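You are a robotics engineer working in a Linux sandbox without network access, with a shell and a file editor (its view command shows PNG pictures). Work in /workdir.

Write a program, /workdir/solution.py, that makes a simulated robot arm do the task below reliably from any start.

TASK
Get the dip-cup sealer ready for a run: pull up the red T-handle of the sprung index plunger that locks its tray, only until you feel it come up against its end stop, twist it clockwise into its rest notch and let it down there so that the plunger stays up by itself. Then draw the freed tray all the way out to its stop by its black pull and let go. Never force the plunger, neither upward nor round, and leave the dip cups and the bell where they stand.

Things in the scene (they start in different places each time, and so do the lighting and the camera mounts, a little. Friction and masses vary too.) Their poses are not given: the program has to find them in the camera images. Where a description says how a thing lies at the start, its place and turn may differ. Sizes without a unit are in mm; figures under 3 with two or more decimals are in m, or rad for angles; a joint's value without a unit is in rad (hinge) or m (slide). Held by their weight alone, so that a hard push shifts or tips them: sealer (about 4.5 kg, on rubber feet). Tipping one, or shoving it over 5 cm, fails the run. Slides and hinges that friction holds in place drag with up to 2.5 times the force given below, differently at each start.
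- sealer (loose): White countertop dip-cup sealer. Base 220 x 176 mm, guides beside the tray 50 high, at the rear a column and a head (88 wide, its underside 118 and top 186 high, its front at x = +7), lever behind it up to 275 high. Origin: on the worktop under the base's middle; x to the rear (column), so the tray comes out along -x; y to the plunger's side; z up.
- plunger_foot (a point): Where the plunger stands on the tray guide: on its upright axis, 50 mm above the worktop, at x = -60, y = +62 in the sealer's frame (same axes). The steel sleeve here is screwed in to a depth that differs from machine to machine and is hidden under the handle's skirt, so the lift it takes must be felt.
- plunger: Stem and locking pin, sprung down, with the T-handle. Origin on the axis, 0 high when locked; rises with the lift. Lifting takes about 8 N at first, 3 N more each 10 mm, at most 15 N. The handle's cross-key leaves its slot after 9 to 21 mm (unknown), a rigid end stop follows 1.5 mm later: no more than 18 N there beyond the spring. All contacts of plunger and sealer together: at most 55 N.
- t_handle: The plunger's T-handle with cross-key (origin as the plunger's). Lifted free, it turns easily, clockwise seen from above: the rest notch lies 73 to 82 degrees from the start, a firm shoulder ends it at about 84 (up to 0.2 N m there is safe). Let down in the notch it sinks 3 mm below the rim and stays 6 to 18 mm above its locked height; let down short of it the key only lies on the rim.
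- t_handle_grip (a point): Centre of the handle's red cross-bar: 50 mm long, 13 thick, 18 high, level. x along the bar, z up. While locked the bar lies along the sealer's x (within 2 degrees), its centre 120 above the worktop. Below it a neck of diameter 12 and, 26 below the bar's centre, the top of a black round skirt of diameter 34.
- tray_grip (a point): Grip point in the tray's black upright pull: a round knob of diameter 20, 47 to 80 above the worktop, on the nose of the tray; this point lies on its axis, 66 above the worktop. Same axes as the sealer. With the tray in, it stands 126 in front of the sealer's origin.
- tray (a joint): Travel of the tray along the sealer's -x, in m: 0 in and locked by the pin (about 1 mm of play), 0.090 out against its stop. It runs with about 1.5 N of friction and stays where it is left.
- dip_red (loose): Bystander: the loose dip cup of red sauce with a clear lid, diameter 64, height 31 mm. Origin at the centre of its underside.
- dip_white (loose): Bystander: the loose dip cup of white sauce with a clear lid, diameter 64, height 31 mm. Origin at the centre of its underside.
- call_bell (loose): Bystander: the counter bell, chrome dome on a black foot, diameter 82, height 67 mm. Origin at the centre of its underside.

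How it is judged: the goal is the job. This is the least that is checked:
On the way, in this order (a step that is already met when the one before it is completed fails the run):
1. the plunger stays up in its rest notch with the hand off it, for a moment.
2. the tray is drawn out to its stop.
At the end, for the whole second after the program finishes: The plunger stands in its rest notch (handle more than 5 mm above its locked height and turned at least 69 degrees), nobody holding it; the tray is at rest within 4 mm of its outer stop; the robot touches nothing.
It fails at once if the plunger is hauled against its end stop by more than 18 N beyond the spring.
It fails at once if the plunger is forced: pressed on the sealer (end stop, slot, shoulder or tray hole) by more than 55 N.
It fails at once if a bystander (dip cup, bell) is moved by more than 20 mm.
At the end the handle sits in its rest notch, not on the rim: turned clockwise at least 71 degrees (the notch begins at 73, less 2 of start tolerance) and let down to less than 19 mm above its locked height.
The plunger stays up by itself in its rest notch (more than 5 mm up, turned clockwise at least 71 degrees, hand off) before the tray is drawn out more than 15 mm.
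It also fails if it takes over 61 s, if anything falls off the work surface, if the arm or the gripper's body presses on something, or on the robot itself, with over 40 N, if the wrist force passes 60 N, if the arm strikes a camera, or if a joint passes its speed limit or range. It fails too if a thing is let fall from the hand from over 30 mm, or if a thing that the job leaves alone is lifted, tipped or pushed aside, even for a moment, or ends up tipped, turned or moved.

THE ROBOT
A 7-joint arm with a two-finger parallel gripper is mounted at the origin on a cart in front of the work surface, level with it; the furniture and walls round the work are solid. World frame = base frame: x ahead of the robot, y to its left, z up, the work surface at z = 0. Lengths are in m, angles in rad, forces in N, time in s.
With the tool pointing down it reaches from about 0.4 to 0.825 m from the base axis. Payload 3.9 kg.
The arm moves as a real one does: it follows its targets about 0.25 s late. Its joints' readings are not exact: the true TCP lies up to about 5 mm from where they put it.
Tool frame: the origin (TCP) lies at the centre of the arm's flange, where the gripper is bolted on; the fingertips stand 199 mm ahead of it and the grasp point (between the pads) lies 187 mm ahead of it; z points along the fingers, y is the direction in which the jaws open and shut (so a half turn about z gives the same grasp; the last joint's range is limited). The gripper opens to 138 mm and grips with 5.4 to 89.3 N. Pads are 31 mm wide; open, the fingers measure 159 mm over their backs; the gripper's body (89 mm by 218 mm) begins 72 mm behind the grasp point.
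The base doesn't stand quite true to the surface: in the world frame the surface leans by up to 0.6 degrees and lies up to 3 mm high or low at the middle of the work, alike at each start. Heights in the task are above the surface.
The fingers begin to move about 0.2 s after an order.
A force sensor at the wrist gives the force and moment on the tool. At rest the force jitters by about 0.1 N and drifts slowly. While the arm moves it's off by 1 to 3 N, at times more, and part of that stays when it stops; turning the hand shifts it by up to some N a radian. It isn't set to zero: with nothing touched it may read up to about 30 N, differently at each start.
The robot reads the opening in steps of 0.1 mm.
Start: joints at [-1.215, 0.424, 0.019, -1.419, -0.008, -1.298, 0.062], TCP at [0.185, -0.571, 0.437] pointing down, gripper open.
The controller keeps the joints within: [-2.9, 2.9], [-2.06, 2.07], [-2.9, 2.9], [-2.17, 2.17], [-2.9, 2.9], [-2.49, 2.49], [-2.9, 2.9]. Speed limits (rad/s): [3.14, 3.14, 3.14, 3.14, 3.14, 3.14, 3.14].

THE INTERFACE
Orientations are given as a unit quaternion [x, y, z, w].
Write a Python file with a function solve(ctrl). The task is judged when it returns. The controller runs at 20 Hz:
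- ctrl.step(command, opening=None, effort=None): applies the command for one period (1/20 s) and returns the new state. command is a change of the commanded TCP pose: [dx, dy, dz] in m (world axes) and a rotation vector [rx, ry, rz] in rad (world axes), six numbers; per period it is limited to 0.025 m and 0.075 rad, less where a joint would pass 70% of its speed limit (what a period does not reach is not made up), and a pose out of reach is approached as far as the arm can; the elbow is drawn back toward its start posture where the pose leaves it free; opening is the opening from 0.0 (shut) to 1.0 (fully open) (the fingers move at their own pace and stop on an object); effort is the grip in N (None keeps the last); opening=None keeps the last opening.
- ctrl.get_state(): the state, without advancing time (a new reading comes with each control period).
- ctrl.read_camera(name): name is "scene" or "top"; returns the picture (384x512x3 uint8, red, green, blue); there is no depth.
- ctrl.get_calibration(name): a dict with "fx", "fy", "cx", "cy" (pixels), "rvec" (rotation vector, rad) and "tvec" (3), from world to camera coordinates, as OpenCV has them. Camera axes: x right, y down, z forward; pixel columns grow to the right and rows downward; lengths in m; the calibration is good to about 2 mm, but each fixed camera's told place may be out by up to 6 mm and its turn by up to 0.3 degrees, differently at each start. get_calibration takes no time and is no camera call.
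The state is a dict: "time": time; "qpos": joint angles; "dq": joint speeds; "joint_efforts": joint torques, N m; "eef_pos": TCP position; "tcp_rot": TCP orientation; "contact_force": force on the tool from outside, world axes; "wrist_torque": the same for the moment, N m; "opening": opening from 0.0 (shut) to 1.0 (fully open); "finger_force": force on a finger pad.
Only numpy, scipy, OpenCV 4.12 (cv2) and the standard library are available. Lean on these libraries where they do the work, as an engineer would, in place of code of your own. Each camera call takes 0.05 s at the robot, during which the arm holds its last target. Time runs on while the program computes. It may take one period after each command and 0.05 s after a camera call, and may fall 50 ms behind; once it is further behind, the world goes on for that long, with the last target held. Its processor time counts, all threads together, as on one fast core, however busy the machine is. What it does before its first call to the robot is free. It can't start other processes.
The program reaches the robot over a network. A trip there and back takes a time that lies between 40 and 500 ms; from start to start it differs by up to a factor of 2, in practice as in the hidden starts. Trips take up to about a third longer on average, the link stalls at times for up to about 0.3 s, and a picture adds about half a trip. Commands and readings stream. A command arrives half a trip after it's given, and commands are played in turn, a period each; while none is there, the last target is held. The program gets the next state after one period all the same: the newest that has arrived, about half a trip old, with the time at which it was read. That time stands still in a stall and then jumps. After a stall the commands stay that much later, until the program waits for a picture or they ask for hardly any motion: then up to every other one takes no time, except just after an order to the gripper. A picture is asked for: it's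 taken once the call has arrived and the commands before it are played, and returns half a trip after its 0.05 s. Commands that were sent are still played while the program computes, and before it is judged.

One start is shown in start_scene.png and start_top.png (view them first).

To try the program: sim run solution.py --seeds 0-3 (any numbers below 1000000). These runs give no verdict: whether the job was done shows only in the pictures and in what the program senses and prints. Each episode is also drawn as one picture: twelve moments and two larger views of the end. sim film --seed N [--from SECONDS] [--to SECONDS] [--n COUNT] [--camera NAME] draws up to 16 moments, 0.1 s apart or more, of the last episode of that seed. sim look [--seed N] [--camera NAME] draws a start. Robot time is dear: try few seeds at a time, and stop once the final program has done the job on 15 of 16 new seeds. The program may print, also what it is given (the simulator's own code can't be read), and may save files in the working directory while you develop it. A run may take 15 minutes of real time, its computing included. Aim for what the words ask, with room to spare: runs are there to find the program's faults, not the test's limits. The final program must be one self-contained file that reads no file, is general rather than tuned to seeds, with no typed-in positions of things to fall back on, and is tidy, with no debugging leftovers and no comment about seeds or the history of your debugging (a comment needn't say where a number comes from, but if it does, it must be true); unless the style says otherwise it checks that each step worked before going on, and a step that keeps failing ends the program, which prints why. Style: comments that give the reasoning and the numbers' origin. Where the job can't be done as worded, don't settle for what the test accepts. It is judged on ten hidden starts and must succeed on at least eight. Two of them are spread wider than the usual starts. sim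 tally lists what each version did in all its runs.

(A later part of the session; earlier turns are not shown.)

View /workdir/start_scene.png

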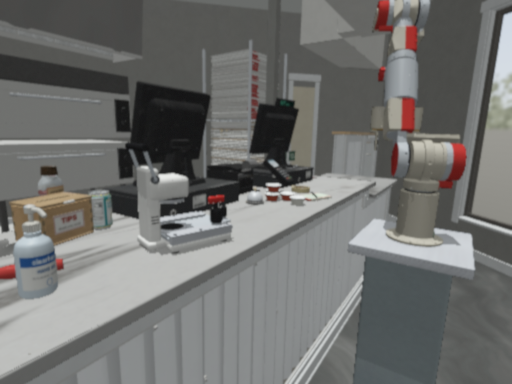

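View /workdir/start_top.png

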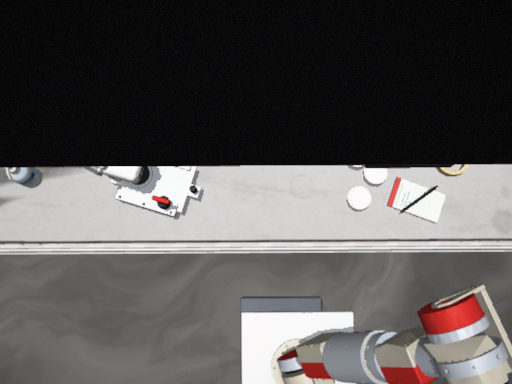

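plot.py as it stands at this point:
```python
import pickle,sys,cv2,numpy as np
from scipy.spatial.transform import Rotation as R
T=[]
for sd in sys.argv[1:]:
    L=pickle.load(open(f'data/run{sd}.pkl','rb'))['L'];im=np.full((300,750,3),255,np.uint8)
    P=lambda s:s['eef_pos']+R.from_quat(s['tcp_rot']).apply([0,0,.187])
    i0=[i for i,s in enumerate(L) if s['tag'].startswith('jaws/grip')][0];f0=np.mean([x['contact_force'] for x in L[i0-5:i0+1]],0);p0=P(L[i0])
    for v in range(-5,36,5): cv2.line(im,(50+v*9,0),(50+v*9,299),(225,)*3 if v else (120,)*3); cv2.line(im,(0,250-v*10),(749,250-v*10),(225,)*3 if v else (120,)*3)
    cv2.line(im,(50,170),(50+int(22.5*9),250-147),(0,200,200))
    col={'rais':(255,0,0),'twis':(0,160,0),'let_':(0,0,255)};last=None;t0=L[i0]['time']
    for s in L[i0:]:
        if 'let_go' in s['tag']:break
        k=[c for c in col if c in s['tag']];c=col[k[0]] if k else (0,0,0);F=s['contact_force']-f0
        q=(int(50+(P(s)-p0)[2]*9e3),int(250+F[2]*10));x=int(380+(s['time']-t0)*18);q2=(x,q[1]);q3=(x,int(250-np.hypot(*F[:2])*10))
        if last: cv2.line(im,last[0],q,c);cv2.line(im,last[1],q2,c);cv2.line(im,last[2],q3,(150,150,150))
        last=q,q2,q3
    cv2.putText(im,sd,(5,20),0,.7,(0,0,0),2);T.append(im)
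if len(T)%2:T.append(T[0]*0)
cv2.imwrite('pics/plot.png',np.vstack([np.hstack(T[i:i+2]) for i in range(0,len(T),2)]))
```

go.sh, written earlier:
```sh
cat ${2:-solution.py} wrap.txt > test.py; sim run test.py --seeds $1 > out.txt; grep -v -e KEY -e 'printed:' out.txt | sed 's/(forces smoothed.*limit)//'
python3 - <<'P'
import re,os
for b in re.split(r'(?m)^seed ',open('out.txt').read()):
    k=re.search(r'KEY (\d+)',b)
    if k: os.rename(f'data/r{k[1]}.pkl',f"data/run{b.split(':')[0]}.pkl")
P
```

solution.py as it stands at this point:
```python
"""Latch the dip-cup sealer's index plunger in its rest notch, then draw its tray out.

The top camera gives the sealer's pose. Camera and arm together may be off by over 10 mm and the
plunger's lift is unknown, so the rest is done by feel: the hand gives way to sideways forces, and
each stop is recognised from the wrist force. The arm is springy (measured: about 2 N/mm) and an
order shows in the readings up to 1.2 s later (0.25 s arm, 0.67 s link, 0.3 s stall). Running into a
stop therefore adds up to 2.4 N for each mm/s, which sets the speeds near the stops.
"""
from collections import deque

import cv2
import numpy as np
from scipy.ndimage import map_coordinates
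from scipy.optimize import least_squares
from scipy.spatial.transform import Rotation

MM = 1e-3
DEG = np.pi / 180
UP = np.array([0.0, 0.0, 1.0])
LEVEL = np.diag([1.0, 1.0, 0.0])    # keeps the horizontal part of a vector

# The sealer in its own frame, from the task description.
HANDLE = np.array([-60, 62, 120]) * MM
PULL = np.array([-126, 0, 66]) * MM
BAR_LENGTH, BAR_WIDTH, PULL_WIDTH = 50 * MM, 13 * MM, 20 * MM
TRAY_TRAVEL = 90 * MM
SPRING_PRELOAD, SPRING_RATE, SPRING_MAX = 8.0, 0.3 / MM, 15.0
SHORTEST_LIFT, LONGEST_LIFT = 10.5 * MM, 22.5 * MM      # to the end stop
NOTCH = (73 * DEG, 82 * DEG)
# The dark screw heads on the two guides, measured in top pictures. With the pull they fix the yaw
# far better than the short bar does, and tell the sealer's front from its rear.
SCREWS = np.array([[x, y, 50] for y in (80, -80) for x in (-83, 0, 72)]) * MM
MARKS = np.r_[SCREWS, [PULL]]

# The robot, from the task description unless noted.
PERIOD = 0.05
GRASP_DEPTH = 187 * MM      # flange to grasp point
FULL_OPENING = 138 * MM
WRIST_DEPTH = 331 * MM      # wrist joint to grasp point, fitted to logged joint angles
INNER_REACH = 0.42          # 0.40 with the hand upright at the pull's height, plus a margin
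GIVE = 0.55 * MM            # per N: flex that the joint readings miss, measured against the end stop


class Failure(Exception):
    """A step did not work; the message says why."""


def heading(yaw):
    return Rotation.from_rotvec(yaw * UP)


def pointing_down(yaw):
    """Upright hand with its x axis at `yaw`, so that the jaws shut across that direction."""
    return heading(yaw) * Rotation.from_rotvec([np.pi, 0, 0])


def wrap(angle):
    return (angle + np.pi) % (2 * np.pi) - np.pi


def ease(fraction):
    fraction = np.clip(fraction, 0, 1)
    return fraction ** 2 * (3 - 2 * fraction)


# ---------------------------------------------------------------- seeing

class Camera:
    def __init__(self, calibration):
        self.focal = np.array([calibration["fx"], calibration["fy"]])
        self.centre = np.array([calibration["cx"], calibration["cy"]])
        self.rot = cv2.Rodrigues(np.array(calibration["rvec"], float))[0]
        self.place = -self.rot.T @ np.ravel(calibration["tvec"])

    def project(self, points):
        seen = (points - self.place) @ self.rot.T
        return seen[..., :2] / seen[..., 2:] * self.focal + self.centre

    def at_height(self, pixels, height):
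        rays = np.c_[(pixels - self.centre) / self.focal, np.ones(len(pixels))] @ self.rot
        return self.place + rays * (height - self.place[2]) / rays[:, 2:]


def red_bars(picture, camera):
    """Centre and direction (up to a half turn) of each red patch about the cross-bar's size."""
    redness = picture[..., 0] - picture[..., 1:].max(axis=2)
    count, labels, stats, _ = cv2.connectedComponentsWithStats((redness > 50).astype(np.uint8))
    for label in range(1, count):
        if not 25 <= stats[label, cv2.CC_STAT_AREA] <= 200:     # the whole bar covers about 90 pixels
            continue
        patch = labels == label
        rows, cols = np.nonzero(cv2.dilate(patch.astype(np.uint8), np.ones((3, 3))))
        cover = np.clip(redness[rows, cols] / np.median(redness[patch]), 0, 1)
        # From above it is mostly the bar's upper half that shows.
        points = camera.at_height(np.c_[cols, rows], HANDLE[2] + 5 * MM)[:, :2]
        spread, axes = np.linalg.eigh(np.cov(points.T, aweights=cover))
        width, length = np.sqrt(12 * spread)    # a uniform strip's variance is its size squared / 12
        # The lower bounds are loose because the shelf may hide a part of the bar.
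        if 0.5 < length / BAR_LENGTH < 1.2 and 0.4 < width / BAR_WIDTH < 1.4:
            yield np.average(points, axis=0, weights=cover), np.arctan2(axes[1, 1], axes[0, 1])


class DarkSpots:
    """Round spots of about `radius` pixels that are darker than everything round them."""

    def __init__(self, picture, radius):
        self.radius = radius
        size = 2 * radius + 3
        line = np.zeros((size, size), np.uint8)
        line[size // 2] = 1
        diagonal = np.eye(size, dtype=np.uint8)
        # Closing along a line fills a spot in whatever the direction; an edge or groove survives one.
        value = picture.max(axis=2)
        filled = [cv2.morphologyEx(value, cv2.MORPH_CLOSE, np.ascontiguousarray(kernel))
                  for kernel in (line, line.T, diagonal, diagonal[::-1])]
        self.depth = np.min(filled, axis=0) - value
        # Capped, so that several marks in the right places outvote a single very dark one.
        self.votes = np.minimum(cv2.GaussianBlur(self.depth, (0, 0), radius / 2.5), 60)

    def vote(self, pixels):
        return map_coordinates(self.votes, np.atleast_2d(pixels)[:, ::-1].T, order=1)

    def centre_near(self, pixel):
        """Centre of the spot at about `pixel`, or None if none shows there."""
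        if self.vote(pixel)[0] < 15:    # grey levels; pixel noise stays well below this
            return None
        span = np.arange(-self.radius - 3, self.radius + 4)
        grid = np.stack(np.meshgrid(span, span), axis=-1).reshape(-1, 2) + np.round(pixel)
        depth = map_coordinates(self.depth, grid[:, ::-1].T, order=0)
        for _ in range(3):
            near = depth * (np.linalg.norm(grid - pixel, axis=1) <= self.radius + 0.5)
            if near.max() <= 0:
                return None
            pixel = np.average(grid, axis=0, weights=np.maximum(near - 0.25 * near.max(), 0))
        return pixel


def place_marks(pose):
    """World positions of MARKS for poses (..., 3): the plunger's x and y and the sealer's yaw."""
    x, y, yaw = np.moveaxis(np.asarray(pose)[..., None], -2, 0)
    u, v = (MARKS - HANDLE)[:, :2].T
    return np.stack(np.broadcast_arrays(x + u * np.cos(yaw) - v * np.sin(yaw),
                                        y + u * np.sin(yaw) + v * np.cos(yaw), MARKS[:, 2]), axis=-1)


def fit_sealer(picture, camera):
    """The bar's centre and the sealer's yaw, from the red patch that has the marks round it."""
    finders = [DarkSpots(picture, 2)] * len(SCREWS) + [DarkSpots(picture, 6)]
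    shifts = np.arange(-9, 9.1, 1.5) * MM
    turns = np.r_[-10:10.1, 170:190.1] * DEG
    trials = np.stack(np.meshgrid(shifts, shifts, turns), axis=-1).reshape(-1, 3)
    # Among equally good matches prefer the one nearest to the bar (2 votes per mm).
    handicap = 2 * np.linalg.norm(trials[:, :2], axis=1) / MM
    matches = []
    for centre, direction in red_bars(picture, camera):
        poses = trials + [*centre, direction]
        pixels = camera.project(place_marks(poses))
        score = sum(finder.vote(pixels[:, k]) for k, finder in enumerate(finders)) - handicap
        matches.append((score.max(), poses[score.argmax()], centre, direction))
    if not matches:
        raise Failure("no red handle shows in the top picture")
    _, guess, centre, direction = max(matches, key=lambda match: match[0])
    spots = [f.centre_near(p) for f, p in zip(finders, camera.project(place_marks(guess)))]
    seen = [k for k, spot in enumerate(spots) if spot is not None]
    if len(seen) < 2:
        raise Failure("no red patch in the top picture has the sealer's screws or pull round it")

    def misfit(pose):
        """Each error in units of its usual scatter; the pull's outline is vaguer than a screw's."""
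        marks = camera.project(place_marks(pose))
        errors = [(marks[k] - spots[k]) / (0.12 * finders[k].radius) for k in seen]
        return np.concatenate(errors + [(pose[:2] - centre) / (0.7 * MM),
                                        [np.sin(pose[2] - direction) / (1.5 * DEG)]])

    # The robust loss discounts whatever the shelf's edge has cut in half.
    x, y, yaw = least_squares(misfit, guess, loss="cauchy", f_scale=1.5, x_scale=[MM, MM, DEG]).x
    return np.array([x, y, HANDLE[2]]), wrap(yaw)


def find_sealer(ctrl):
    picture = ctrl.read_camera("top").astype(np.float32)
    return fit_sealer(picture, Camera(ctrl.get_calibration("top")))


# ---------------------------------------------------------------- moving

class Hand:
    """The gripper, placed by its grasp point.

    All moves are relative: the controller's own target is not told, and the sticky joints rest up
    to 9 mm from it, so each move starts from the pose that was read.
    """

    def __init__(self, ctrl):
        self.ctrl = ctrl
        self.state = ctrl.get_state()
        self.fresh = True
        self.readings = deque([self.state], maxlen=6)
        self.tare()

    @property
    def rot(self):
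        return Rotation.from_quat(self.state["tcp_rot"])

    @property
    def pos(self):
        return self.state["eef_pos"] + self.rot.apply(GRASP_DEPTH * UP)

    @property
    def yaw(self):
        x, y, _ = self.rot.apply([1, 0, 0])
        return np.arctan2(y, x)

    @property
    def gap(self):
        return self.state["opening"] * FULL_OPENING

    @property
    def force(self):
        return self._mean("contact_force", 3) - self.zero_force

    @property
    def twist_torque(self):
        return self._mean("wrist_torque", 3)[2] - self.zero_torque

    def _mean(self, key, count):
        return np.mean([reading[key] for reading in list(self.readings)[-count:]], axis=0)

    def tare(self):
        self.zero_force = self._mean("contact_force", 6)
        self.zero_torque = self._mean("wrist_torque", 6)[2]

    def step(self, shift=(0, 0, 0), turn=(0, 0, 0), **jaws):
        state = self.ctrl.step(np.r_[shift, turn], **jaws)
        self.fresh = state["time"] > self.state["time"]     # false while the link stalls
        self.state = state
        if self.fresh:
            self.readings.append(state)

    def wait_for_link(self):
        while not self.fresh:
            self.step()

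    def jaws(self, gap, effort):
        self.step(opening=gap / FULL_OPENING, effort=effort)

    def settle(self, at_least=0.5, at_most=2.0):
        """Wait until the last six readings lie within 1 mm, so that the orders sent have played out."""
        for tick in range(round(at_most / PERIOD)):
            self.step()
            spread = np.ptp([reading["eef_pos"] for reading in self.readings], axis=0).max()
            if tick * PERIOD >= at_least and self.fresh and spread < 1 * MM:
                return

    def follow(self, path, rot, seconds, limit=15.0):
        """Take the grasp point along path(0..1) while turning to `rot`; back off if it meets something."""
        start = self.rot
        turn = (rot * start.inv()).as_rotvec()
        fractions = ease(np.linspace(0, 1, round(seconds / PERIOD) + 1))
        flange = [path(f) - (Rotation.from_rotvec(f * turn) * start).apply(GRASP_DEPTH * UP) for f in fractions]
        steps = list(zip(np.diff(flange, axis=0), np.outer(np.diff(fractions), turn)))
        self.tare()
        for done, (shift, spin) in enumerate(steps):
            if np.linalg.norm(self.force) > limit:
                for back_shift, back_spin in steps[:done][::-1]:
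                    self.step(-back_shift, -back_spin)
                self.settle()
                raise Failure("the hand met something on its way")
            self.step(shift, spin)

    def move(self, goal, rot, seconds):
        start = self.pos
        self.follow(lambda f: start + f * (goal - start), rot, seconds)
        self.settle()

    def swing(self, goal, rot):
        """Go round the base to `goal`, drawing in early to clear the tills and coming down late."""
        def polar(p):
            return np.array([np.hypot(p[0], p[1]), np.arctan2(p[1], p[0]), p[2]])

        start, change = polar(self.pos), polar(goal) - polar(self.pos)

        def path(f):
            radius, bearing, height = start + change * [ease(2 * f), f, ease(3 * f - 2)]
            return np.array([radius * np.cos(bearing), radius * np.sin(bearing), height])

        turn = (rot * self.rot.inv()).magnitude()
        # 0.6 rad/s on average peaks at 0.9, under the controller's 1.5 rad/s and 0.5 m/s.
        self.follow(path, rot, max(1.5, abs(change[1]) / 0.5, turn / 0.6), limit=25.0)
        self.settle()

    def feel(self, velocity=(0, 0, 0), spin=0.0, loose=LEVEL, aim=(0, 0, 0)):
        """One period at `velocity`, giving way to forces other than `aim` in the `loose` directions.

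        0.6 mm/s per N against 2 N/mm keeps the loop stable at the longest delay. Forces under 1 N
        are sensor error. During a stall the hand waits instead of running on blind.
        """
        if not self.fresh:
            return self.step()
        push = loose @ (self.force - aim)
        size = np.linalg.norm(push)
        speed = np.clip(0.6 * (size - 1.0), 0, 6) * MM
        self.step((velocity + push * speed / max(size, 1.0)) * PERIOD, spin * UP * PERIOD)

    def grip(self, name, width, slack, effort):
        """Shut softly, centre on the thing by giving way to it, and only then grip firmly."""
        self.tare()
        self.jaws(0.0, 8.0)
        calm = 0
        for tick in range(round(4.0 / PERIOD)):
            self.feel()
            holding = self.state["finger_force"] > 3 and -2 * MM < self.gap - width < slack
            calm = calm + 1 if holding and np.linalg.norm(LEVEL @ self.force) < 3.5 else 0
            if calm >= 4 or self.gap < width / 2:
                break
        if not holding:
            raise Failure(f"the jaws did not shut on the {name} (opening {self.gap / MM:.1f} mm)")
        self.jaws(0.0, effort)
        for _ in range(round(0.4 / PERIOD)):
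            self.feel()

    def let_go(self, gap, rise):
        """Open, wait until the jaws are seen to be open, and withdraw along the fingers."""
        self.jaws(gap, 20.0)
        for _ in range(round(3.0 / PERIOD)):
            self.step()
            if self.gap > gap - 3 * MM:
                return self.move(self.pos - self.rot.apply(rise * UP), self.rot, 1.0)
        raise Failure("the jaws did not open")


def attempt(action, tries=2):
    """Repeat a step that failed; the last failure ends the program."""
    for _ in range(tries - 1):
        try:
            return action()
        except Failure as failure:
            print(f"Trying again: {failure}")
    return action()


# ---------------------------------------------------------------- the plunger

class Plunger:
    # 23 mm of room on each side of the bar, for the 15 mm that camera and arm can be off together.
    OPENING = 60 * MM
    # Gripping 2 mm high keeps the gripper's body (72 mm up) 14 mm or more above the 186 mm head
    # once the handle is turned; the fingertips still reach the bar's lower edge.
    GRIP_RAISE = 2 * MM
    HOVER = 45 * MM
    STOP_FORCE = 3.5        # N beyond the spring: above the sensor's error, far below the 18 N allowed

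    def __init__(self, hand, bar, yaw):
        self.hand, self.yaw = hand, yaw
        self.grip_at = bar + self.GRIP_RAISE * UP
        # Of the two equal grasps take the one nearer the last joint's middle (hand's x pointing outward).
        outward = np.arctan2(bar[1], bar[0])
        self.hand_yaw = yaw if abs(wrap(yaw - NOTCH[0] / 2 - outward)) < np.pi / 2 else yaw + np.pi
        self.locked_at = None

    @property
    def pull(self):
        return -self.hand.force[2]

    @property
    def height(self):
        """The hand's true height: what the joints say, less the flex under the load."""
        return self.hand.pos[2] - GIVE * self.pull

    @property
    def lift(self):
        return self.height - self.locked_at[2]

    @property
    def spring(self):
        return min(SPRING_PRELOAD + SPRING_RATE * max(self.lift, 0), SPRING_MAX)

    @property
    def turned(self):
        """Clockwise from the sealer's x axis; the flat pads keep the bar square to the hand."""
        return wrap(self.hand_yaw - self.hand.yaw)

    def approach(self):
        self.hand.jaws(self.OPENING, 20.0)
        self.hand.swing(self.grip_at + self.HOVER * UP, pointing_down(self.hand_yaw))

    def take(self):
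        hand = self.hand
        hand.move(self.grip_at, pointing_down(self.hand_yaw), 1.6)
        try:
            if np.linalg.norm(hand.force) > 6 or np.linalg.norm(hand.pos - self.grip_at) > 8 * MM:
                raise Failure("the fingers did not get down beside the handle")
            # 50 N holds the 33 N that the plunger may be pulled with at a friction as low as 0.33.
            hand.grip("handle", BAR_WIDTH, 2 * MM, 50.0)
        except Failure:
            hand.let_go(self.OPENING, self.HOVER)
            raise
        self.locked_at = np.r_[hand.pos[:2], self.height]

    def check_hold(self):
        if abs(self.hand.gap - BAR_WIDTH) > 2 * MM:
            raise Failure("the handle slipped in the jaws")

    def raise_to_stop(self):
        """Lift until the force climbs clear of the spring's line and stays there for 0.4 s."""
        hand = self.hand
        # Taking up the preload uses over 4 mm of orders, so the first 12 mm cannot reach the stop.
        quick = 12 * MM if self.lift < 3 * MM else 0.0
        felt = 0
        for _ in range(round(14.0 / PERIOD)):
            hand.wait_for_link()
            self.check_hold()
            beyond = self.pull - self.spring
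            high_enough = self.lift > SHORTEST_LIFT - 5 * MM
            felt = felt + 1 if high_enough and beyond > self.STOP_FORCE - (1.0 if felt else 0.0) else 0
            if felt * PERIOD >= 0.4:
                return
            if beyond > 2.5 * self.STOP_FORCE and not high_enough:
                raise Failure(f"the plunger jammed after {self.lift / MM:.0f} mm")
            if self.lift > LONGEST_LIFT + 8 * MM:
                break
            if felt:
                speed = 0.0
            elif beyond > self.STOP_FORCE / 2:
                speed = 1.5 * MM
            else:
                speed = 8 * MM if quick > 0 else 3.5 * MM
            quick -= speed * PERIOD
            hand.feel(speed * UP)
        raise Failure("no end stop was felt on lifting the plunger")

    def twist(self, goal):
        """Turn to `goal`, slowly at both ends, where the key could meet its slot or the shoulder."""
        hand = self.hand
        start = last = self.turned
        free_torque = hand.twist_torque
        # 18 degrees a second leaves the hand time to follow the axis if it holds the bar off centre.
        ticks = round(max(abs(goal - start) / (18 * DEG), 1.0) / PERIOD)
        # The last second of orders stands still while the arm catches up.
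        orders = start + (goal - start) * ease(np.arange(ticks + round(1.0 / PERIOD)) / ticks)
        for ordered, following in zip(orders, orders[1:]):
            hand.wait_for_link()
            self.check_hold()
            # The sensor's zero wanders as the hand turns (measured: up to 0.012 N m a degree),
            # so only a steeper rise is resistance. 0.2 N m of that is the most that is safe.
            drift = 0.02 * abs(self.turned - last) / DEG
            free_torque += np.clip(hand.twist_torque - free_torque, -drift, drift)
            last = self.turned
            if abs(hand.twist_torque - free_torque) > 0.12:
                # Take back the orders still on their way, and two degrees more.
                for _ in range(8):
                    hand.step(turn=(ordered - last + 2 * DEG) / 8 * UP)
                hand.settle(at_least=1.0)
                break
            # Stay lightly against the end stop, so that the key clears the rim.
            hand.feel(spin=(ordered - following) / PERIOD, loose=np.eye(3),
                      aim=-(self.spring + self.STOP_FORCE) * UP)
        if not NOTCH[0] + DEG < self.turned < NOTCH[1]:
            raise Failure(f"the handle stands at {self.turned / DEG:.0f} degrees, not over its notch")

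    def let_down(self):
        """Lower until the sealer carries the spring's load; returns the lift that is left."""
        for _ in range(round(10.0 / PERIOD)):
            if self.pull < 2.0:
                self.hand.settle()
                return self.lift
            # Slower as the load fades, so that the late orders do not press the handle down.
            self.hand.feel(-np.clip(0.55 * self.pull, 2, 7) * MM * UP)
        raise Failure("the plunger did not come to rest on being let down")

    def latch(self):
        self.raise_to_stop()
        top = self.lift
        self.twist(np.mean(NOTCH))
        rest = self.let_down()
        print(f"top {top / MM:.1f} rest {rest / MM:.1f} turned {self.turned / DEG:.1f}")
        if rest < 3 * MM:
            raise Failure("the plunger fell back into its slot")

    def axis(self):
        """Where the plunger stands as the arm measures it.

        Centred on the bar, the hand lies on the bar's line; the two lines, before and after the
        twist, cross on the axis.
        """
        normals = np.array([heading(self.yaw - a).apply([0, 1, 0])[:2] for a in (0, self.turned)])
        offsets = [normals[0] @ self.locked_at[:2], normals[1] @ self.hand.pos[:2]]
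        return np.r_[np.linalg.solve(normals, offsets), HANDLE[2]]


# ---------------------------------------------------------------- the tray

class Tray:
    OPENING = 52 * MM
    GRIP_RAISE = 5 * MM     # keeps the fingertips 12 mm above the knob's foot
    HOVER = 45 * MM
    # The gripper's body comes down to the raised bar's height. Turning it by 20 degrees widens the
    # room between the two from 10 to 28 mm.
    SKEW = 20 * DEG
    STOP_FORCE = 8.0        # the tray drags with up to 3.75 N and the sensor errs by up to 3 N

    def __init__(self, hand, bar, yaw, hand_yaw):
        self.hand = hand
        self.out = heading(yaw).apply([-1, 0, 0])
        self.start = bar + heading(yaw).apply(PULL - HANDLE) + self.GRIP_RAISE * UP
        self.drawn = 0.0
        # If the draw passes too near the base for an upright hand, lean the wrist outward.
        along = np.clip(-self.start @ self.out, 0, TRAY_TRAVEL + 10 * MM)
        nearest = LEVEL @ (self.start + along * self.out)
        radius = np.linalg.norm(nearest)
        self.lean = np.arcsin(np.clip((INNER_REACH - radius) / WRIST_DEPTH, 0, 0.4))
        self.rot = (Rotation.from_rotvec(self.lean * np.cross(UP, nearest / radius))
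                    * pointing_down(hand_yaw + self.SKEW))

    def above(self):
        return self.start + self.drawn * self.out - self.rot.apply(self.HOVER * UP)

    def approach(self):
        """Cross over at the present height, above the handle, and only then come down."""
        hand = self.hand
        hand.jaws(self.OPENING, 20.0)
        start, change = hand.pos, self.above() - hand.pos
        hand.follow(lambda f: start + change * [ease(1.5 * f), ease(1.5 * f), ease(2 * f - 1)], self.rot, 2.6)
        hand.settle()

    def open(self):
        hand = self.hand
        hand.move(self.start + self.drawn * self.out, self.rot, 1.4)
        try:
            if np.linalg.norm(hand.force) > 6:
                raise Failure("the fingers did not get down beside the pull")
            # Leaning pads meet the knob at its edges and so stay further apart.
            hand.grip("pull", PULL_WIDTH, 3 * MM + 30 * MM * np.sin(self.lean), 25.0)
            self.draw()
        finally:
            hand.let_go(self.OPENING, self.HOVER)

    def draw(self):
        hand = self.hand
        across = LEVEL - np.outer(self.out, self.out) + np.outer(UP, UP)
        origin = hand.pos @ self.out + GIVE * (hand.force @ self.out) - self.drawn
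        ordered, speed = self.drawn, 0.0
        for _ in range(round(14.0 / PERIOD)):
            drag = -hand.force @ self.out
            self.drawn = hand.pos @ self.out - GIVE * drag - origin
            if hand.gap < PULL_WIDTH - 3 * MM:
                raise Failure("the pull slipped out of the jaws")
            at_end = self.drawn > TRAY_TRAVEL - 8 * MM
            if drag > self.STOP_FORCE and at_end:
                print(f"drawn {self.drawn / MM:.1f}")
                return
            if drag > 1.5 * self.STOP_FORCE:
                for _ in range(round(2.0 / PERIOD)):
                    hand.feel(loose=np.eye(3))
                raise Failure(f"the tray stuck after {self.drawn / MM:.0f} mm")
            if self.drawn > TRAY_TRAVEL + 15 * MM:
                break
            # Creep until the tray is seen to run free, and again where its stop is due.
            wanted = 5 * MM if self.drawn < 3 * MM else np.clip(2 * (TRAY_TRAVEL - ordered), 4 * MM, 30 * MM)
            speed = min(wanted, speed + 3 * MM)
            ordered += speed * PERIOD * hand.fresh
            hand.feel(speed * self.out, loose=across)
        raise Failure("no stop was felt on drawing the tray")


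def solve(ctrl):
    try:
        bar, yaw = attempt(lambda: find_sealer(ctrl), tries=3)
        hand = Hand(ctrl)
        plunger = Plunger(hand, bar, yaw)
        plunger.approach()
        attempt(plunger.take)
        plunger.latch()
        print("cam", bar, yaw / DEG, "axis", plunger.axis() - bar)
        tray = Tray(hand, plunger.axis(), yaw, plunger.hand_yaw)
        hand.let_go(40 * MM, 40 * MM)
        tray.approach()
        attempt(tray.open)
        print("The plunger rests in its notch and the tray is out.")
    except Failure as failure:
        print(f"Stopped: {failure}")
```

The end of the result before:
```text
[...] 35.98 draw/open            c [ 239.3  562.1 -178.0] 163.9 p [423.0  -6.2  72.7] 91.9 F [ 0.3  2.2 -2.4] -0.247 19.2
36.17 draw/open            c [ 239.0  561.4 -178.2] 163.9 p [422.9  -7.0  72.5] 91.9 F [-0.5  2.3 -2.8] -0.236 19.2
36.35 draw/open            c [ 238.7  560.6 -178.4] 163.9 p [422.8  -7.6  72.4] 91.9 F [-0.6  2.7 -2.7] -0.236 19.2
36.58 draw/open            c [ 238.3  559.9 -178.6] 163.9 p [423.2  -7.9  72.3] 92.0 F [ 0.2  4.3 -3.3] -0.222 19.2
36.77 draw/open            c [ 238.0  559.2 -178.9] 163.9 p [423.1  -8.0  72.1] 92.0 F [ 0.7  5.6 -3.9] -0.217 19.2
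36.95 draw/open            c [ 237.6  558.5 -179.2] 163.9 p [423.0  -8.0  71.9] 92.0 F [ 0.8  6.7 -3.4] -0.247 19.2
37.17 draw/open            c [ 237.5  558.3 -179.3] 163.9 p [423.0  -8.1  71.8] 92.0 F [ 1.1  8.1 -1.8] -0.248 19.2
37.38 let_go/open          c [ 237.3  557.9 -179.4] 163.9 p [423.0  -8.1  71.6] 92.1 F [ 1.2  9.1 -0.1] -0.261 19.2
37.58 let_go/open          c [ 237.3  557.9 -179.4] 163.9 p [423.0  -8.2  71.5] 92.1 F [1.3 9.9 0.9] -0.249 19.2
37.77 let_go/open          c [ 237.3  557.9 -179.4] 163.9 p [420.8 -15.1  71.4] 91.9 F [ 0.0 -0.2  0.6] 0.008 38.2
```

```bash
cd /workdir; sim film --seed 3 --from 7 --to 39 --n 16 --camera scene; python3 - <<'E'
import pickle,cv2,glob,os,numpy as np
from solution import *
d=pickle.load(open('data/run3.pkl','rb'));T=Camera(d['cal']['top'])
b,a=[d[k]['top'].astype(np.float32) for k in('before','after')]
bar,yaw=fit_sealer(b,T);M=place_marks([bar[0],bar[1],yaw]);fb,fa=DarkSpots(b,2),DarkSpots(a,2)
for p in T.project(M[:3]): print(((T.at_height(fa.centre_near(p)[None],.05)-T.at_height(fb.centre_near(p)[None],.05))*1e3).round(1))
f=max(glob.glob('pics/part*'),key=os.path.getmtime);im=cv2.imread(f);print(f,im.shape)
h,w=im.shape[0]//4,im.shape[1]//4;u=Camera(d['cal']['scene']).project(bar)*w/512;x,y=u.astype(int)
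F=[im[r*h:(r+1)*h,c*w:(c+1)*w][y-30:y+30,x-50:x+25] for r in range(4) for c in range(4)]
F=[cv2.resize(np.hstack([k,np.clip(128+3*(k.astype(int)-F[0]),0,255).astype(np.uint8)]),None,fx=2.5,fy=2.5,interpolation=cv2.INTER_CUBIC) for k in F]
cv2.imwrite('pics/d.png',np.vstack([np.hstack(F[i:i+4]) for i in range(0,16,4)]))
E
```

View /workdir/pics/d.png

```text
picture: /workdir/pics/part_1_3.png
[[ 0.1 -5.3  0. ]]
[[-1.1 -4.4  0. ]]
[[-2.5 -4.   0. ]]
pics/part_1_3.png (900, 1200, 3)
```

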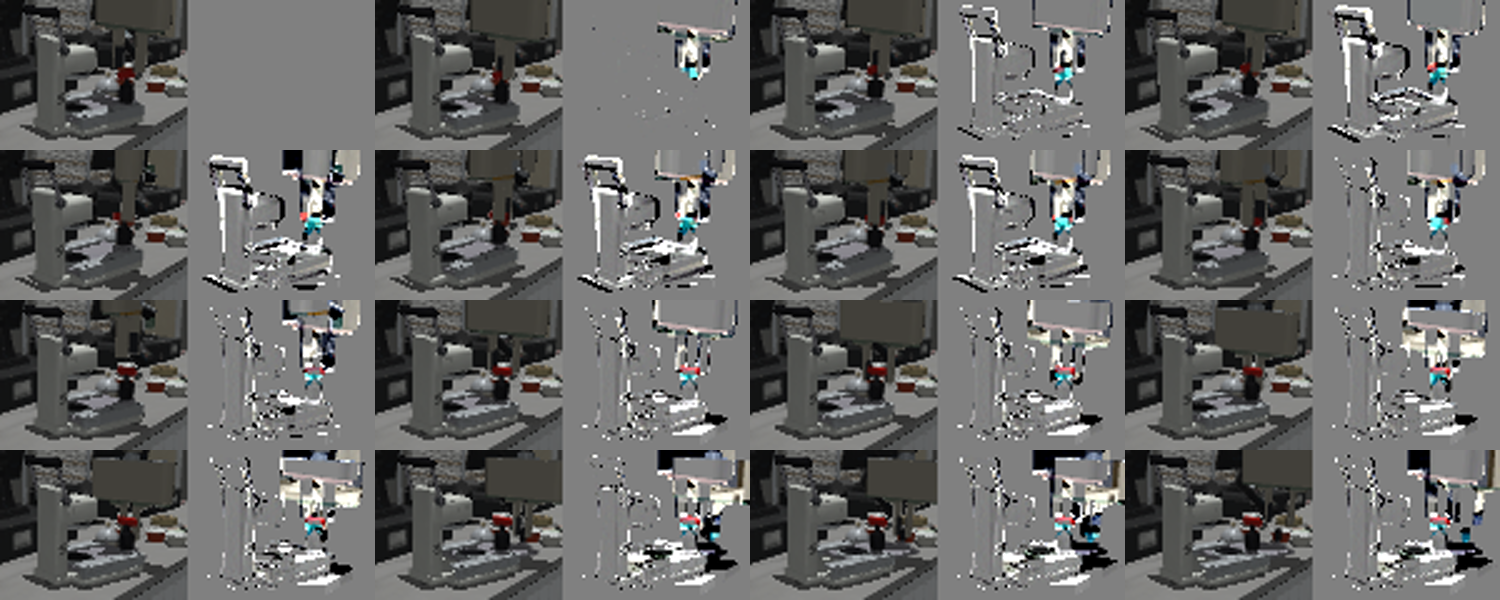

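```bash
cd /workdir; cat > rock.py <<'E'
# track the column's top and foot in the film of the last episode
import pickle,cv2,subprocess,sys,numpy as np
from solution import *
sd,t0,t1=sys.argv[1:4]
d=pickle.load(open(f'data/run{sd}.pkl','rb'));T=Camera(d['cal']['top']);S=Camera(d['cal']['scene'])
bar,yaw=fit_sealer(d['before']['top'].astype(np.float32),T)
f=subprocess.run(f'sim film --seed {sd} --from {t0} --to {t1} --n 16 --camera scene',shell=True,capture_output=True,text=True).stdout.split()[-1]
im=cv2.imread(f,0).astype(np.float32);h,w=im.shape[0]//4,im.shape[1]//4
F=[cv2.GaussianBlur(im[r*h:(r+1)*h,c*w:(c+1)*w],(0,0),.8) for r in range(4) for c in range(4)]
W=lambda p:bar+heading(yaw).apply(np.array(p)*MM-HANDLE)
print(sd,'t    ',np.linspace(float(t0),float(t1),16).round(1))
for name,p,r in(('top ',(95,20,185),7),('foot',(95,30,35),7),('nose',(-70,88,25),5)):
    u=S.project(W(p))*w/512;x,y=u.round().astype(int);sc=np.linalg.norm(W(p)-S.place)/(S.focal[0]*w/512)*1e3;o=[]
    for k in F:
        q,_,_=cv2.calcOpticalFlowPyrLK(F[0].astype(np.uint8),k.astype(np.uint8),np.float32([[x,y]]),None,winSize=(2*r+1,2*r+1),maxLevel=0);o.append((q[0]-[x,y])*sc)
    o=np.array(o);np.set_printoptions(suppress=True,linewidth=200,precision=1,floatmode='fixed')
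    print(' ',name,'right',o[:,0]+0)if name!='nose' else print(' ',name,'up   ',-o[:,1])
E
python3 rock.py 3 8 23; python3 rock.py 3 23 39;python3 rock.py 0 8 30; python3 rock.py 1 8 24.5; python3 - <<'E'
import pickle,numpy as np
from solution import *
np.set_printoptions(suppress=True,linewidth=220,precision=2,floatmode='fixed')
for sd in(0,3):
    L=pickle.load(open(f'data/run{sd}.pkl','rb'))['L']
    i0=[i for i,s in enumerate(L) if s['tag'].startswith('jaws/grip')][0];m=lambda k,i:np.mean([x[k] for x in L[i-5:i+1]],0)
    r0=Rotation.from_quat(L[i0]['tcp_rot']);x=r0.apply([1,0,0]);H=heading(np.arctan2(x[1],x[0])).inv();P=lambda s:s['eef_pos']+Rotation.from_quat(s['tcp_rot']).apply([0,0,.187])
    for i in range(i0,len(L),12):
        s=L[i]
        if 'let_go' in s['tag']:break
        F=m('contact_force',i)-m('contact_force',i0);M=m('wrist_torque',i)-m('wrist_torque',i0)-np.cross([0,0,-.187],F)
        print('%.1f'%s['time'],s['tag'][:5],'p',H.apply(P(s)-P(L[i0]))*1e3,'F',H.apply(F),'M',H.apply(M),'axis',H.apply(Rotation.from_quat(s['tcp_rot']).apply([0,0,-1]))[:2]*57.3)
E
```

```text
3 t     [ 8.  9. 10. 11. 12. 13. 14. 15. 16. 17. 18. 19. 20. 21. 22. 23.]
  top  right [  0.0  -0.1  -3.8  -5.1  -7.1 -10.6 -10.5 -10.9 -10.4 -10.4  -9.6 -10.2  -4.9  -1.6   5.0   5.0]
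  foot right [ 0.0 -0.1 -1.0 -1.3 -3.5 -4.7 -4.4 -2.9 -2.9 -1.4 -1.3 -2.0  0.4  2.6  4.6  4.6]
  nose up    [-0.0  0.0 -0.0 -1.2 -1.7 -2.6 -4.3  0.3  1.2 -1.6 -2.0 -2.0 -0.8 -1.3 -3.8 -2.7]
3 t     [23.  24.1 25.1 26.2 27.3 28.3 29.4 30.5 31.5 32.6 33.7 34.7 35.8 36.9
 37.9 39. ]
  top  right [ 0.0 -0.0 -0.0 -0.0 -0.0 -0.0 -0.0 -1.5 -1.9 -1.4 -0.7 -3.8 -2.2 -1.3 -1.4 -1.3]
  foot right [ 0.0  0.0  0.0  0.0  0.0  0.0  0.0 -0.9 -0.8  0.7  3.5  2.7  2.8  1.4  1.5  1.5]
  nose up    [-0.0  3.6 -1.2  1.9  1.2  1.2  1.6  1.5  1.7  3.4 32.5 36.8 41.7 42.7 44.5 43.3]
0 t     [ 8.   9.5 10.9 12.4 13.9 15.3 16.8 18.3 19.7 21.2 22.7 24.1 25.6 27.1
 28.5 30. ]
  top  right [  0.0   0.2  -0.2  -2.0  -4.9  -6.7  -9.4 -13.3 -13.6 -13.3 -14.1 -15.8 -16.6 -11.4  -0.1  -0.1]
  foot right [ 0.0  0.0  0.0 -0.3 -0.8 -1.6 -2.7 -3.7 -2.8 -3.3 -3.6 -3.5 -4.3 -3.1  0.4  0.4]
  nose up    [ -0.0  -0.0  -0.1   0.4   0.6   0.8   1.9  -0.0  -2.0  -8.5 -10.9  -2.3  -1.2   0.1  -0.4   3.8]
1 t     [ 8.   9.1 10.2 11.3 12.4 13.5 14.6 15.7 16.8 17.9 19.  20.1 21.2 22.3
 23.4 24.5]
  top  right [  0.0  -1.7  -4.4  -5.4  -6.7  -8.6 -11.1 -11.5 -11.0 -12.4 -12.5 -13.3 -10.5  -4.5   0.7   0.5]
  foot right [ 0.0 -0.1 -0.9 -1.2 -1.5 -2.0 -1.5 -1.9 -1.4 -2.6 -2.8 -2.9 -2.0 -0.3  0.6  0.6]
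  nose up    [-0.0 -0.2  1.4  1.3  2.0  2.3  4.3  4.4  4.0  8.2  7.6  7.8  7.8  7.7  5.1  4.1]
8.0 jaws/ p [0.00 0.00 0.00] F [0.00 0.00 0.00] M [0.00 0.00 0.00] axis [ 0.16 -0.06]
8.6 grip/ p [1.65 2.81 0.91] F [-1.59  3.42  2.42] M [ 0.10 -0.10  0.01] axis [ 0.05 -0.27]
9.2 grip/ p [1.64 3.26 0.95] F [-2.03  5.53  2.96] M [ 0.24 -0.09  0.01] axis [ 0.04 -0.21]
9.8 grip/ p [1.37 3.30 0.99] F [-0.81  5.41  1.21] M [ 0.29 -0.16  0.01] axis [-0.04 -0.10]
10.4 grip/ p [1.09 3.38 1.11] F [ 0.21  5.08 -0.67] M [ 0.29 -0.20  0.02] axis [-0.09  0.01]
11.0 grip/ p [1.09 3.96 1.17] F [ 0.58  3.52 -2.72] M [ 0.22 -0.19  0.01] axis [-0.14  0.09]
11.6 raise p [1.28 4.81 1.31] F [ 0.10  1.86 -3.83] M [ 0.20 -0.13  0.01] axis [-0.15  0.09]
12.2 raise p [1.54 5.24 2.49] F [ 1.78 -0.86 -6.34] M [ 0.03 -0.04  0.00] axis [-0.08  0.07]
12.8 raise p [1.89 5.25 5.15] F [ 4.00 -1.92 -8.17] M [-0.18 -0.07 -0.00] axis [0.08 0.01]
13.4 raise p [2.44 5.09 8.22] F [ 3.75 -2.07 -8.88] M [-0.14 -0.09  0.01] axis [ 0.26 -0.07]
14.0 raise p [ 2.85  4.96 10.26] F [ 3.39 -1.38 -9.42] M [-0.20 -0.03  0.00] axis [ 0.37 -0.11]
14.6 raise p [ 3.04  4.88 16.13] F [  2.84  -1.30 -10.83] M [-0.12  0.21  0.01] axis [ 0.18 -0.07]
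15.2 raise p [ 3.60  4.81 19.48] F [  1.29  -0.11 -11.91] M [0.02 0.55 0.01] axis [ 0.15 -0.08]
15.8 raise p [ 4.21  4.80 21.61] F [  1.36   0.09 -12.50] M [0.15 0.61 0.01] axis [ 0.08 -0.07]
16.4 raise p [ 6.01  4.56 23.97] F [  1.59   1.82 -12.63] M [0.31 0.63 0.00] axis [-0.18  0.01]
17.0 raise p [ 5.63  4.03 26.01] F [  2.30   0.69 -13.35] M [ 0.20  0.61 -0.00] axis [-0.10  0.06]
17.6 raise p [ 6.41  4.21 28.09] F [  1.84  -0.11 -14.05] M [0.19 0.58 0.01] axis [-0.17  0.06]
18.2 raise p [ 7.23  4.25 29.57] F [  4.13  -0.58 -16.14] M [0.10 0.56 0.01] axis [-0.18  0.07]
18.8 raise p [ 7.17  3.98 30.19] F [  4.20  -2.17 -20.51] M [0.03 0.58 0.00] axis [-0.08  0.06]
19.4 twist p [ 6.55  2.50 31.22] F [  2.80  -1.69 -23.01] M [0.09 0.64 0.01] axis [-0.01  0.00]
20.0 twist p [ 7.69  2.52 30.97] F [  0.82  -1.10 -21.73] M [0.08 0.52 0.00] axis [0.09 0.04]
20.6 twist p [ 8.02  2.58 30.07] F [ -1.28  -0.75 -13.97] M [-0.29  0.75  0.05] axis [0.16 0.06]
21.2 twist p [ 8.90  2.96 30.62] F [ -0.94   0.42 -14.77] M [-0.42  0.92  0.08] axis [0.00 0.07]
21.8 twist p [ 9.30  2.77 31.65] F [  1.58   0.21 -16.16] M [-0.50  1.18  0.13] axis [-0.06  0.13]
22.4 wait_ p [10.06  3.01 32.17] F [  2.56  -0.24 -16.77] M [-0.44  1.31  0.16] axis [-0.11  0.13]
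23.0 twist p [ 9.94  2.73 31.85] F [  3.02   0.42 -14.95] M [-0.47  1.30  0.19] axis [-0.08  0.08]
23.6 twist p [10.97  3.91 31.14] F [  2.91   0.38 -13.11] M [-0.53  1.40  0.23] axis [0.08 0.07]
24.1 wait_ p [11.64  3.47 32.30] F [  2.88   0.56 -15.22] M [-0.38  1.41  0.24] axis [0.05 0.02]
24.8 let_d p [11.47  2.18 34.46] F [  4.06  -0.65 -19.56] M [-0.09  1.40  0.24] axis [-0.05  0.06]
25.4 let_d p [11.61  3.29 32.75] F [  3.47  -0.05 -16.62] M [-0.27  1.35  0.24] axis [0.06 0.04]
26.0 let_d p [13.04  4.32 29.82] F [  0.80   2.83 -11.31] M [-0.29  1.52  0.22] axis [-0.14 -0.02]
26.6 let_d p [12.54  4.04 25.35] F [-3.21  6.38 -5.92] M [-0.22  1.39  0.20] axis [ 0.13 -0.01]
27.2 settl p [11.16  4.26 22.96] F [-5.05  6.39 -0.96] M [-0.29  1.36  0.20] axis [0.26 0.07]
8.0 jaws/ p [0.00 0.00 0.00] F [0.00 0.00 0.00] M [0.00 0.00 0.00] axis [ 0.07 -0.08]
8.6 grip/ p [ 0.89 -0.03  0.47] F [0.02 0.79 0.69] M [0.08 0.04 0.01] axis [ 0.00 -0.08]
9.2 raise p [ 0.87 -0.05  0.53] F [-0.08  4.70  1.04] M [0.39 0.08 0.04] axis [ 0.03 -0.10]
9.8 raise p [1.20 0.04 1.64] F [-0.08  4.18 -3.62] M [0.39 0.20 0.04] axis [ 0.01 -0.00]
10.4 raise p [1.54 0.72 7.63] F [ 1.58  1.11 -8.87] M [0.16 0.44 0.01] axis [-0.07  0.09]
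11.0 raise p [ 1.79  1.00 12.57] F [  1.97  -0.53 -10.39] M [ 0.05  0.64 -0.00] axis [-0.10  0.12]
11.6 raise p [ 2.30  1.25 15.08] F [  1.81  -0.83 -11.32] M [ 0.06  0.72 -0.01] axis [-0.10  0.09]
12.2 raise p [ 3.22  1.32 17.03] F [  3.40  -1.26 -13.73] M [ 0.11  0.79 -0.00] axis [-0.13  0.07]
12.8 twist p [ 4.12  1.29 18.09] F [  4.63  -1.17 -15.43] M [ 0.13  0.75 -0.01] axis [-0.19  0.10]
13.4 twist p [ 5.58  1.19 19.78] F [  4.28  -0.46 -14.77] M [0.21 0.69 0.00] axis [-0.35  0.22]
14.0 twist p [ 5.69  1.04 18.27] F [  3.18   1.53 -10.16] M [0.10 0.39 0.04] axis [-0.08  0.03]
14.6 twist p [ 5.87  1.32 19.23] F [  2.84   1.06 -11.12] M [-0.12  0.63  0.05] axis [0.03 0.03]
15.2 twist p [ 6.11  1.18 20.11] F [  2.17   0.80 -11.97] M [-0.38  0.78  0.08] axis [0.09 0.09]
15.8 twist p [ 7.21  1.72 20.17] F [  1.84  -0.16 -11.91] M [-0.32  0.91  0.09] axis [0.08 0.01]
16.4 twist p [ 7.80  1.20 20.75] F [  1.55  -0.15 -12.90] M [-0.46  0.99  0.11] axis [0.06 0.10]
17.0 twist p [ 9.06  0.96 21.53] F [  2.87  -0.80 -15.02] M [-0.42  1.08  0.15] axis [-0.03  0.15]
17.6 twist p [ 8.81  0.57 21.58] F [  4.62  -2.27 -16.83] M [-0.45  1.04  0.21] axis [-0.05  0.10]
18.2 let_d p [ 9.56  0.98 20.84] F [  2.28  -0.92 -13.35] M [-0.47  1.03  0.16] axis [ 0.18 -0.06]
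18.8 let_d p [10.41  0.56 20.08] F [ -0.76   1.27 -10.18] M [-0.38  1.16  0.13] axis [ 0.16 -0.08]
19.4 let_d p [10.69  0.80 15.84] F [-3.60  4.48 -6.77] M [-0.05  1.12  0.07] axis [0.01 0.05]
20.0 let_d p [ 8.69  0.62 13.36] F [-4.41  5.22 -2.25] M [-0.04  0.95  0.06] axis [0.02 0.05]
```

```bash
cd /workdir; python3 - <<'E'
s=open('solution.py').read()
def rep(a,b):
    global s
    assert s.count(a)==1,a
    s=s.replace(a,b)
rep('''        self.locked_at = None
''','''        self.locked_at = None
        self.forward = heading(yaw).apply([-0.95, 0.3, 0])
        self.brace = 0.0
''')
rep('''    def raise_to_stop(self):''','''    def work(self, rise=0.0, spin=0.0, pull=None):
        """One period on the handle: at speed `rise`, or, if `pull` is given, keeping that upward force.

        The sealer's weight sits near its rear feet, and a straight pull of about 9 N on the handle
        already rocks it back. So the hand also draws forward, the more the harder it pulls, which
        aims the force between the feet. 9 N of that is a third of the weight still on the feet.
        """
        self.hand.wait_for_link()
        wanted = np.clip(0.8 * (min(self.pull, self.spring + 2) - 4), 0, 9)
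        change = 0.2 * (wanted - self.brace)
        self.brace += change
        velocity = rise * UP + GIVE * change / PERIOD * self.forward
        self.hand.feel(velocity, spin, loose=LEVEL if pull is None else np.eye(3),
                       aim=-self.brace * self.forward - (pull or 0.0) * UP)

    def raise_to_stop(self):''')
rep('''            hand.wait_for_link()
            self.check_hold()
            beyond''','''            self.check_hold()
            beyond''')
rep('''        hand = self.hand
        # Taking up''','''        # Taking up''')
rep('''                speed = 0.0
''','''                # Takes back the orders still on their way and unwinds the sticky joints, which
                # swallow about 4 mm of orders on reversing; the key stays clear.
                speed = -5 * MM
''')
rep("hand.feel(speed * UP)","self.work(speed)")
rep('''            # Stay lightly against the end stop, so that the key clears the rim.
            hand.feel(spin=(ordered - following) / PERIOD, loose=np.eye(3),
                      aim=-(self.spring + self.STOP_FORCE) * UP)''','''            # Stay lightly against the end stop until the key is over the rim, then just carry the spring.
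            self.work(spin=(ordered - following) / PERIOD, pull=spring + (2.0 if last < 8 * DEG else 0.0))''')
rep('''            hand.wait_for_link()
            self.check_hold()
            # The sensor''','''            self.check_hold()
            # The sensor''')
rep("free_torque = hand.twist_torque\n","free_torque, spring = hand.twist_torque, self.spring\n")
rep("self.hand.feel(-np.clip(0.55 * self.pull, 2, 7) * MM * UP)","self.work(-np.clip(0.55 * self.pull, 2, 7) * MM)")
rep("2 * MM, 50.0)","2 * MM, 85.0)")
rep("range(round(4.0 / PERIOD)):\n            self.feel()","range(round(2.5 / PERIOD)):\n            self.feel()")
rep("< 3.5 else 0","< 5 else 0")
open('solution.py','w').write(s)
E
bash go.sh 0,3; python3 check.py 0 3; python3 plot.py 0 3; python3 rock.py 0 8 27; python3 rock.py 3 8 23
```

View /workdir/pics/plot.png

```text
seed 0: ran (52.88 s)
  peaks : {'wrist_N': 22.65, 'joint_speed': 0.35}
    top 15.9 rest 22.0 turned 77.4
    cam [0.44260194 0.3433136  0.12      ] 60.04017981743222 axis [-0.00851922 -0.00508763  0.        ]
    drawn 87.2
    The plunger rests in its notch and the tray is out.
    END 45.9
seed 3: ran (44.83 s)
  peaks : {'wrist_N': 20.77, 'joint_speed': 0.37}
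    top 5.6 rest 15.1 turned 77.0
    cam [0.40746353 0.15282667 0.12      ] 71.91693973368317 axis [-0.00048791  0.00159962  0.        ]
    drawn 85.1
    The plunger rests in its notch and the tray is out.
    END 37.8
seed 0 drawn, picture: /workdir/pics/film_23_0.png
seed 3 drawn, picture: /workdir/pics/film_23_3.png
2 run
0 turned 78.4 tray 99.7 screws moved []
3 turned 79.1 tray 91.3 screws moved [3.7 2.5 3.4]
0 t     [ 8.   9.3 10.5 11.8 13.1 14.3 15.6 16.9 18.1 19.4 20.7 21.9 23.2 24.5
 25.7 27. ]
  top  right [ 0.0  0.2 -0.2 -2.8 -2.2 -2.7 -3.0 -2.6 -1.3  2.3  5.5  6.6  5.7  9.5  9.5  9.3]
  foot right [ 0.0  0.0  0.0 -0.4 -0.3 -0.4 -0.4  0.8  1.4  6.2  6.6  6.7  6.5  7.7  7.6  7.6]
  nose up    [-0.0  0.1 -0.1  0.8  1.4  1.4  1.7  1.5  2.9 -0.1 -9.9  5.1  4.8  3.9  4.1  4.8]
3 t     [ 8.  9. 10. 11. 12. 13. 14. 15. 16. 17. 18. 19. 20. 21. 22. 23.]
  top  right [ 0.0 -0.0 -3.4 -3.5 -5.6 -4.4 -0.8  1.2  3.1  3.1  3.4  5.0  4.0  4.0  4.0  4.0]
  foot right [ 0.0 -0.1 -1.1 -0.9 -1.4 -1.2  0.6  2.1  3.1  3.4  4.1  5.2  4.2  4.2  4.2  4.2]
  nose up    [-0.0  0.0 -0.0 -1.1 -0.9 -0.7 -2.2  0.4 -2.0 -3.5 -2.7 -3.6 -3.2 -4.4 -4.4  9.1]
```

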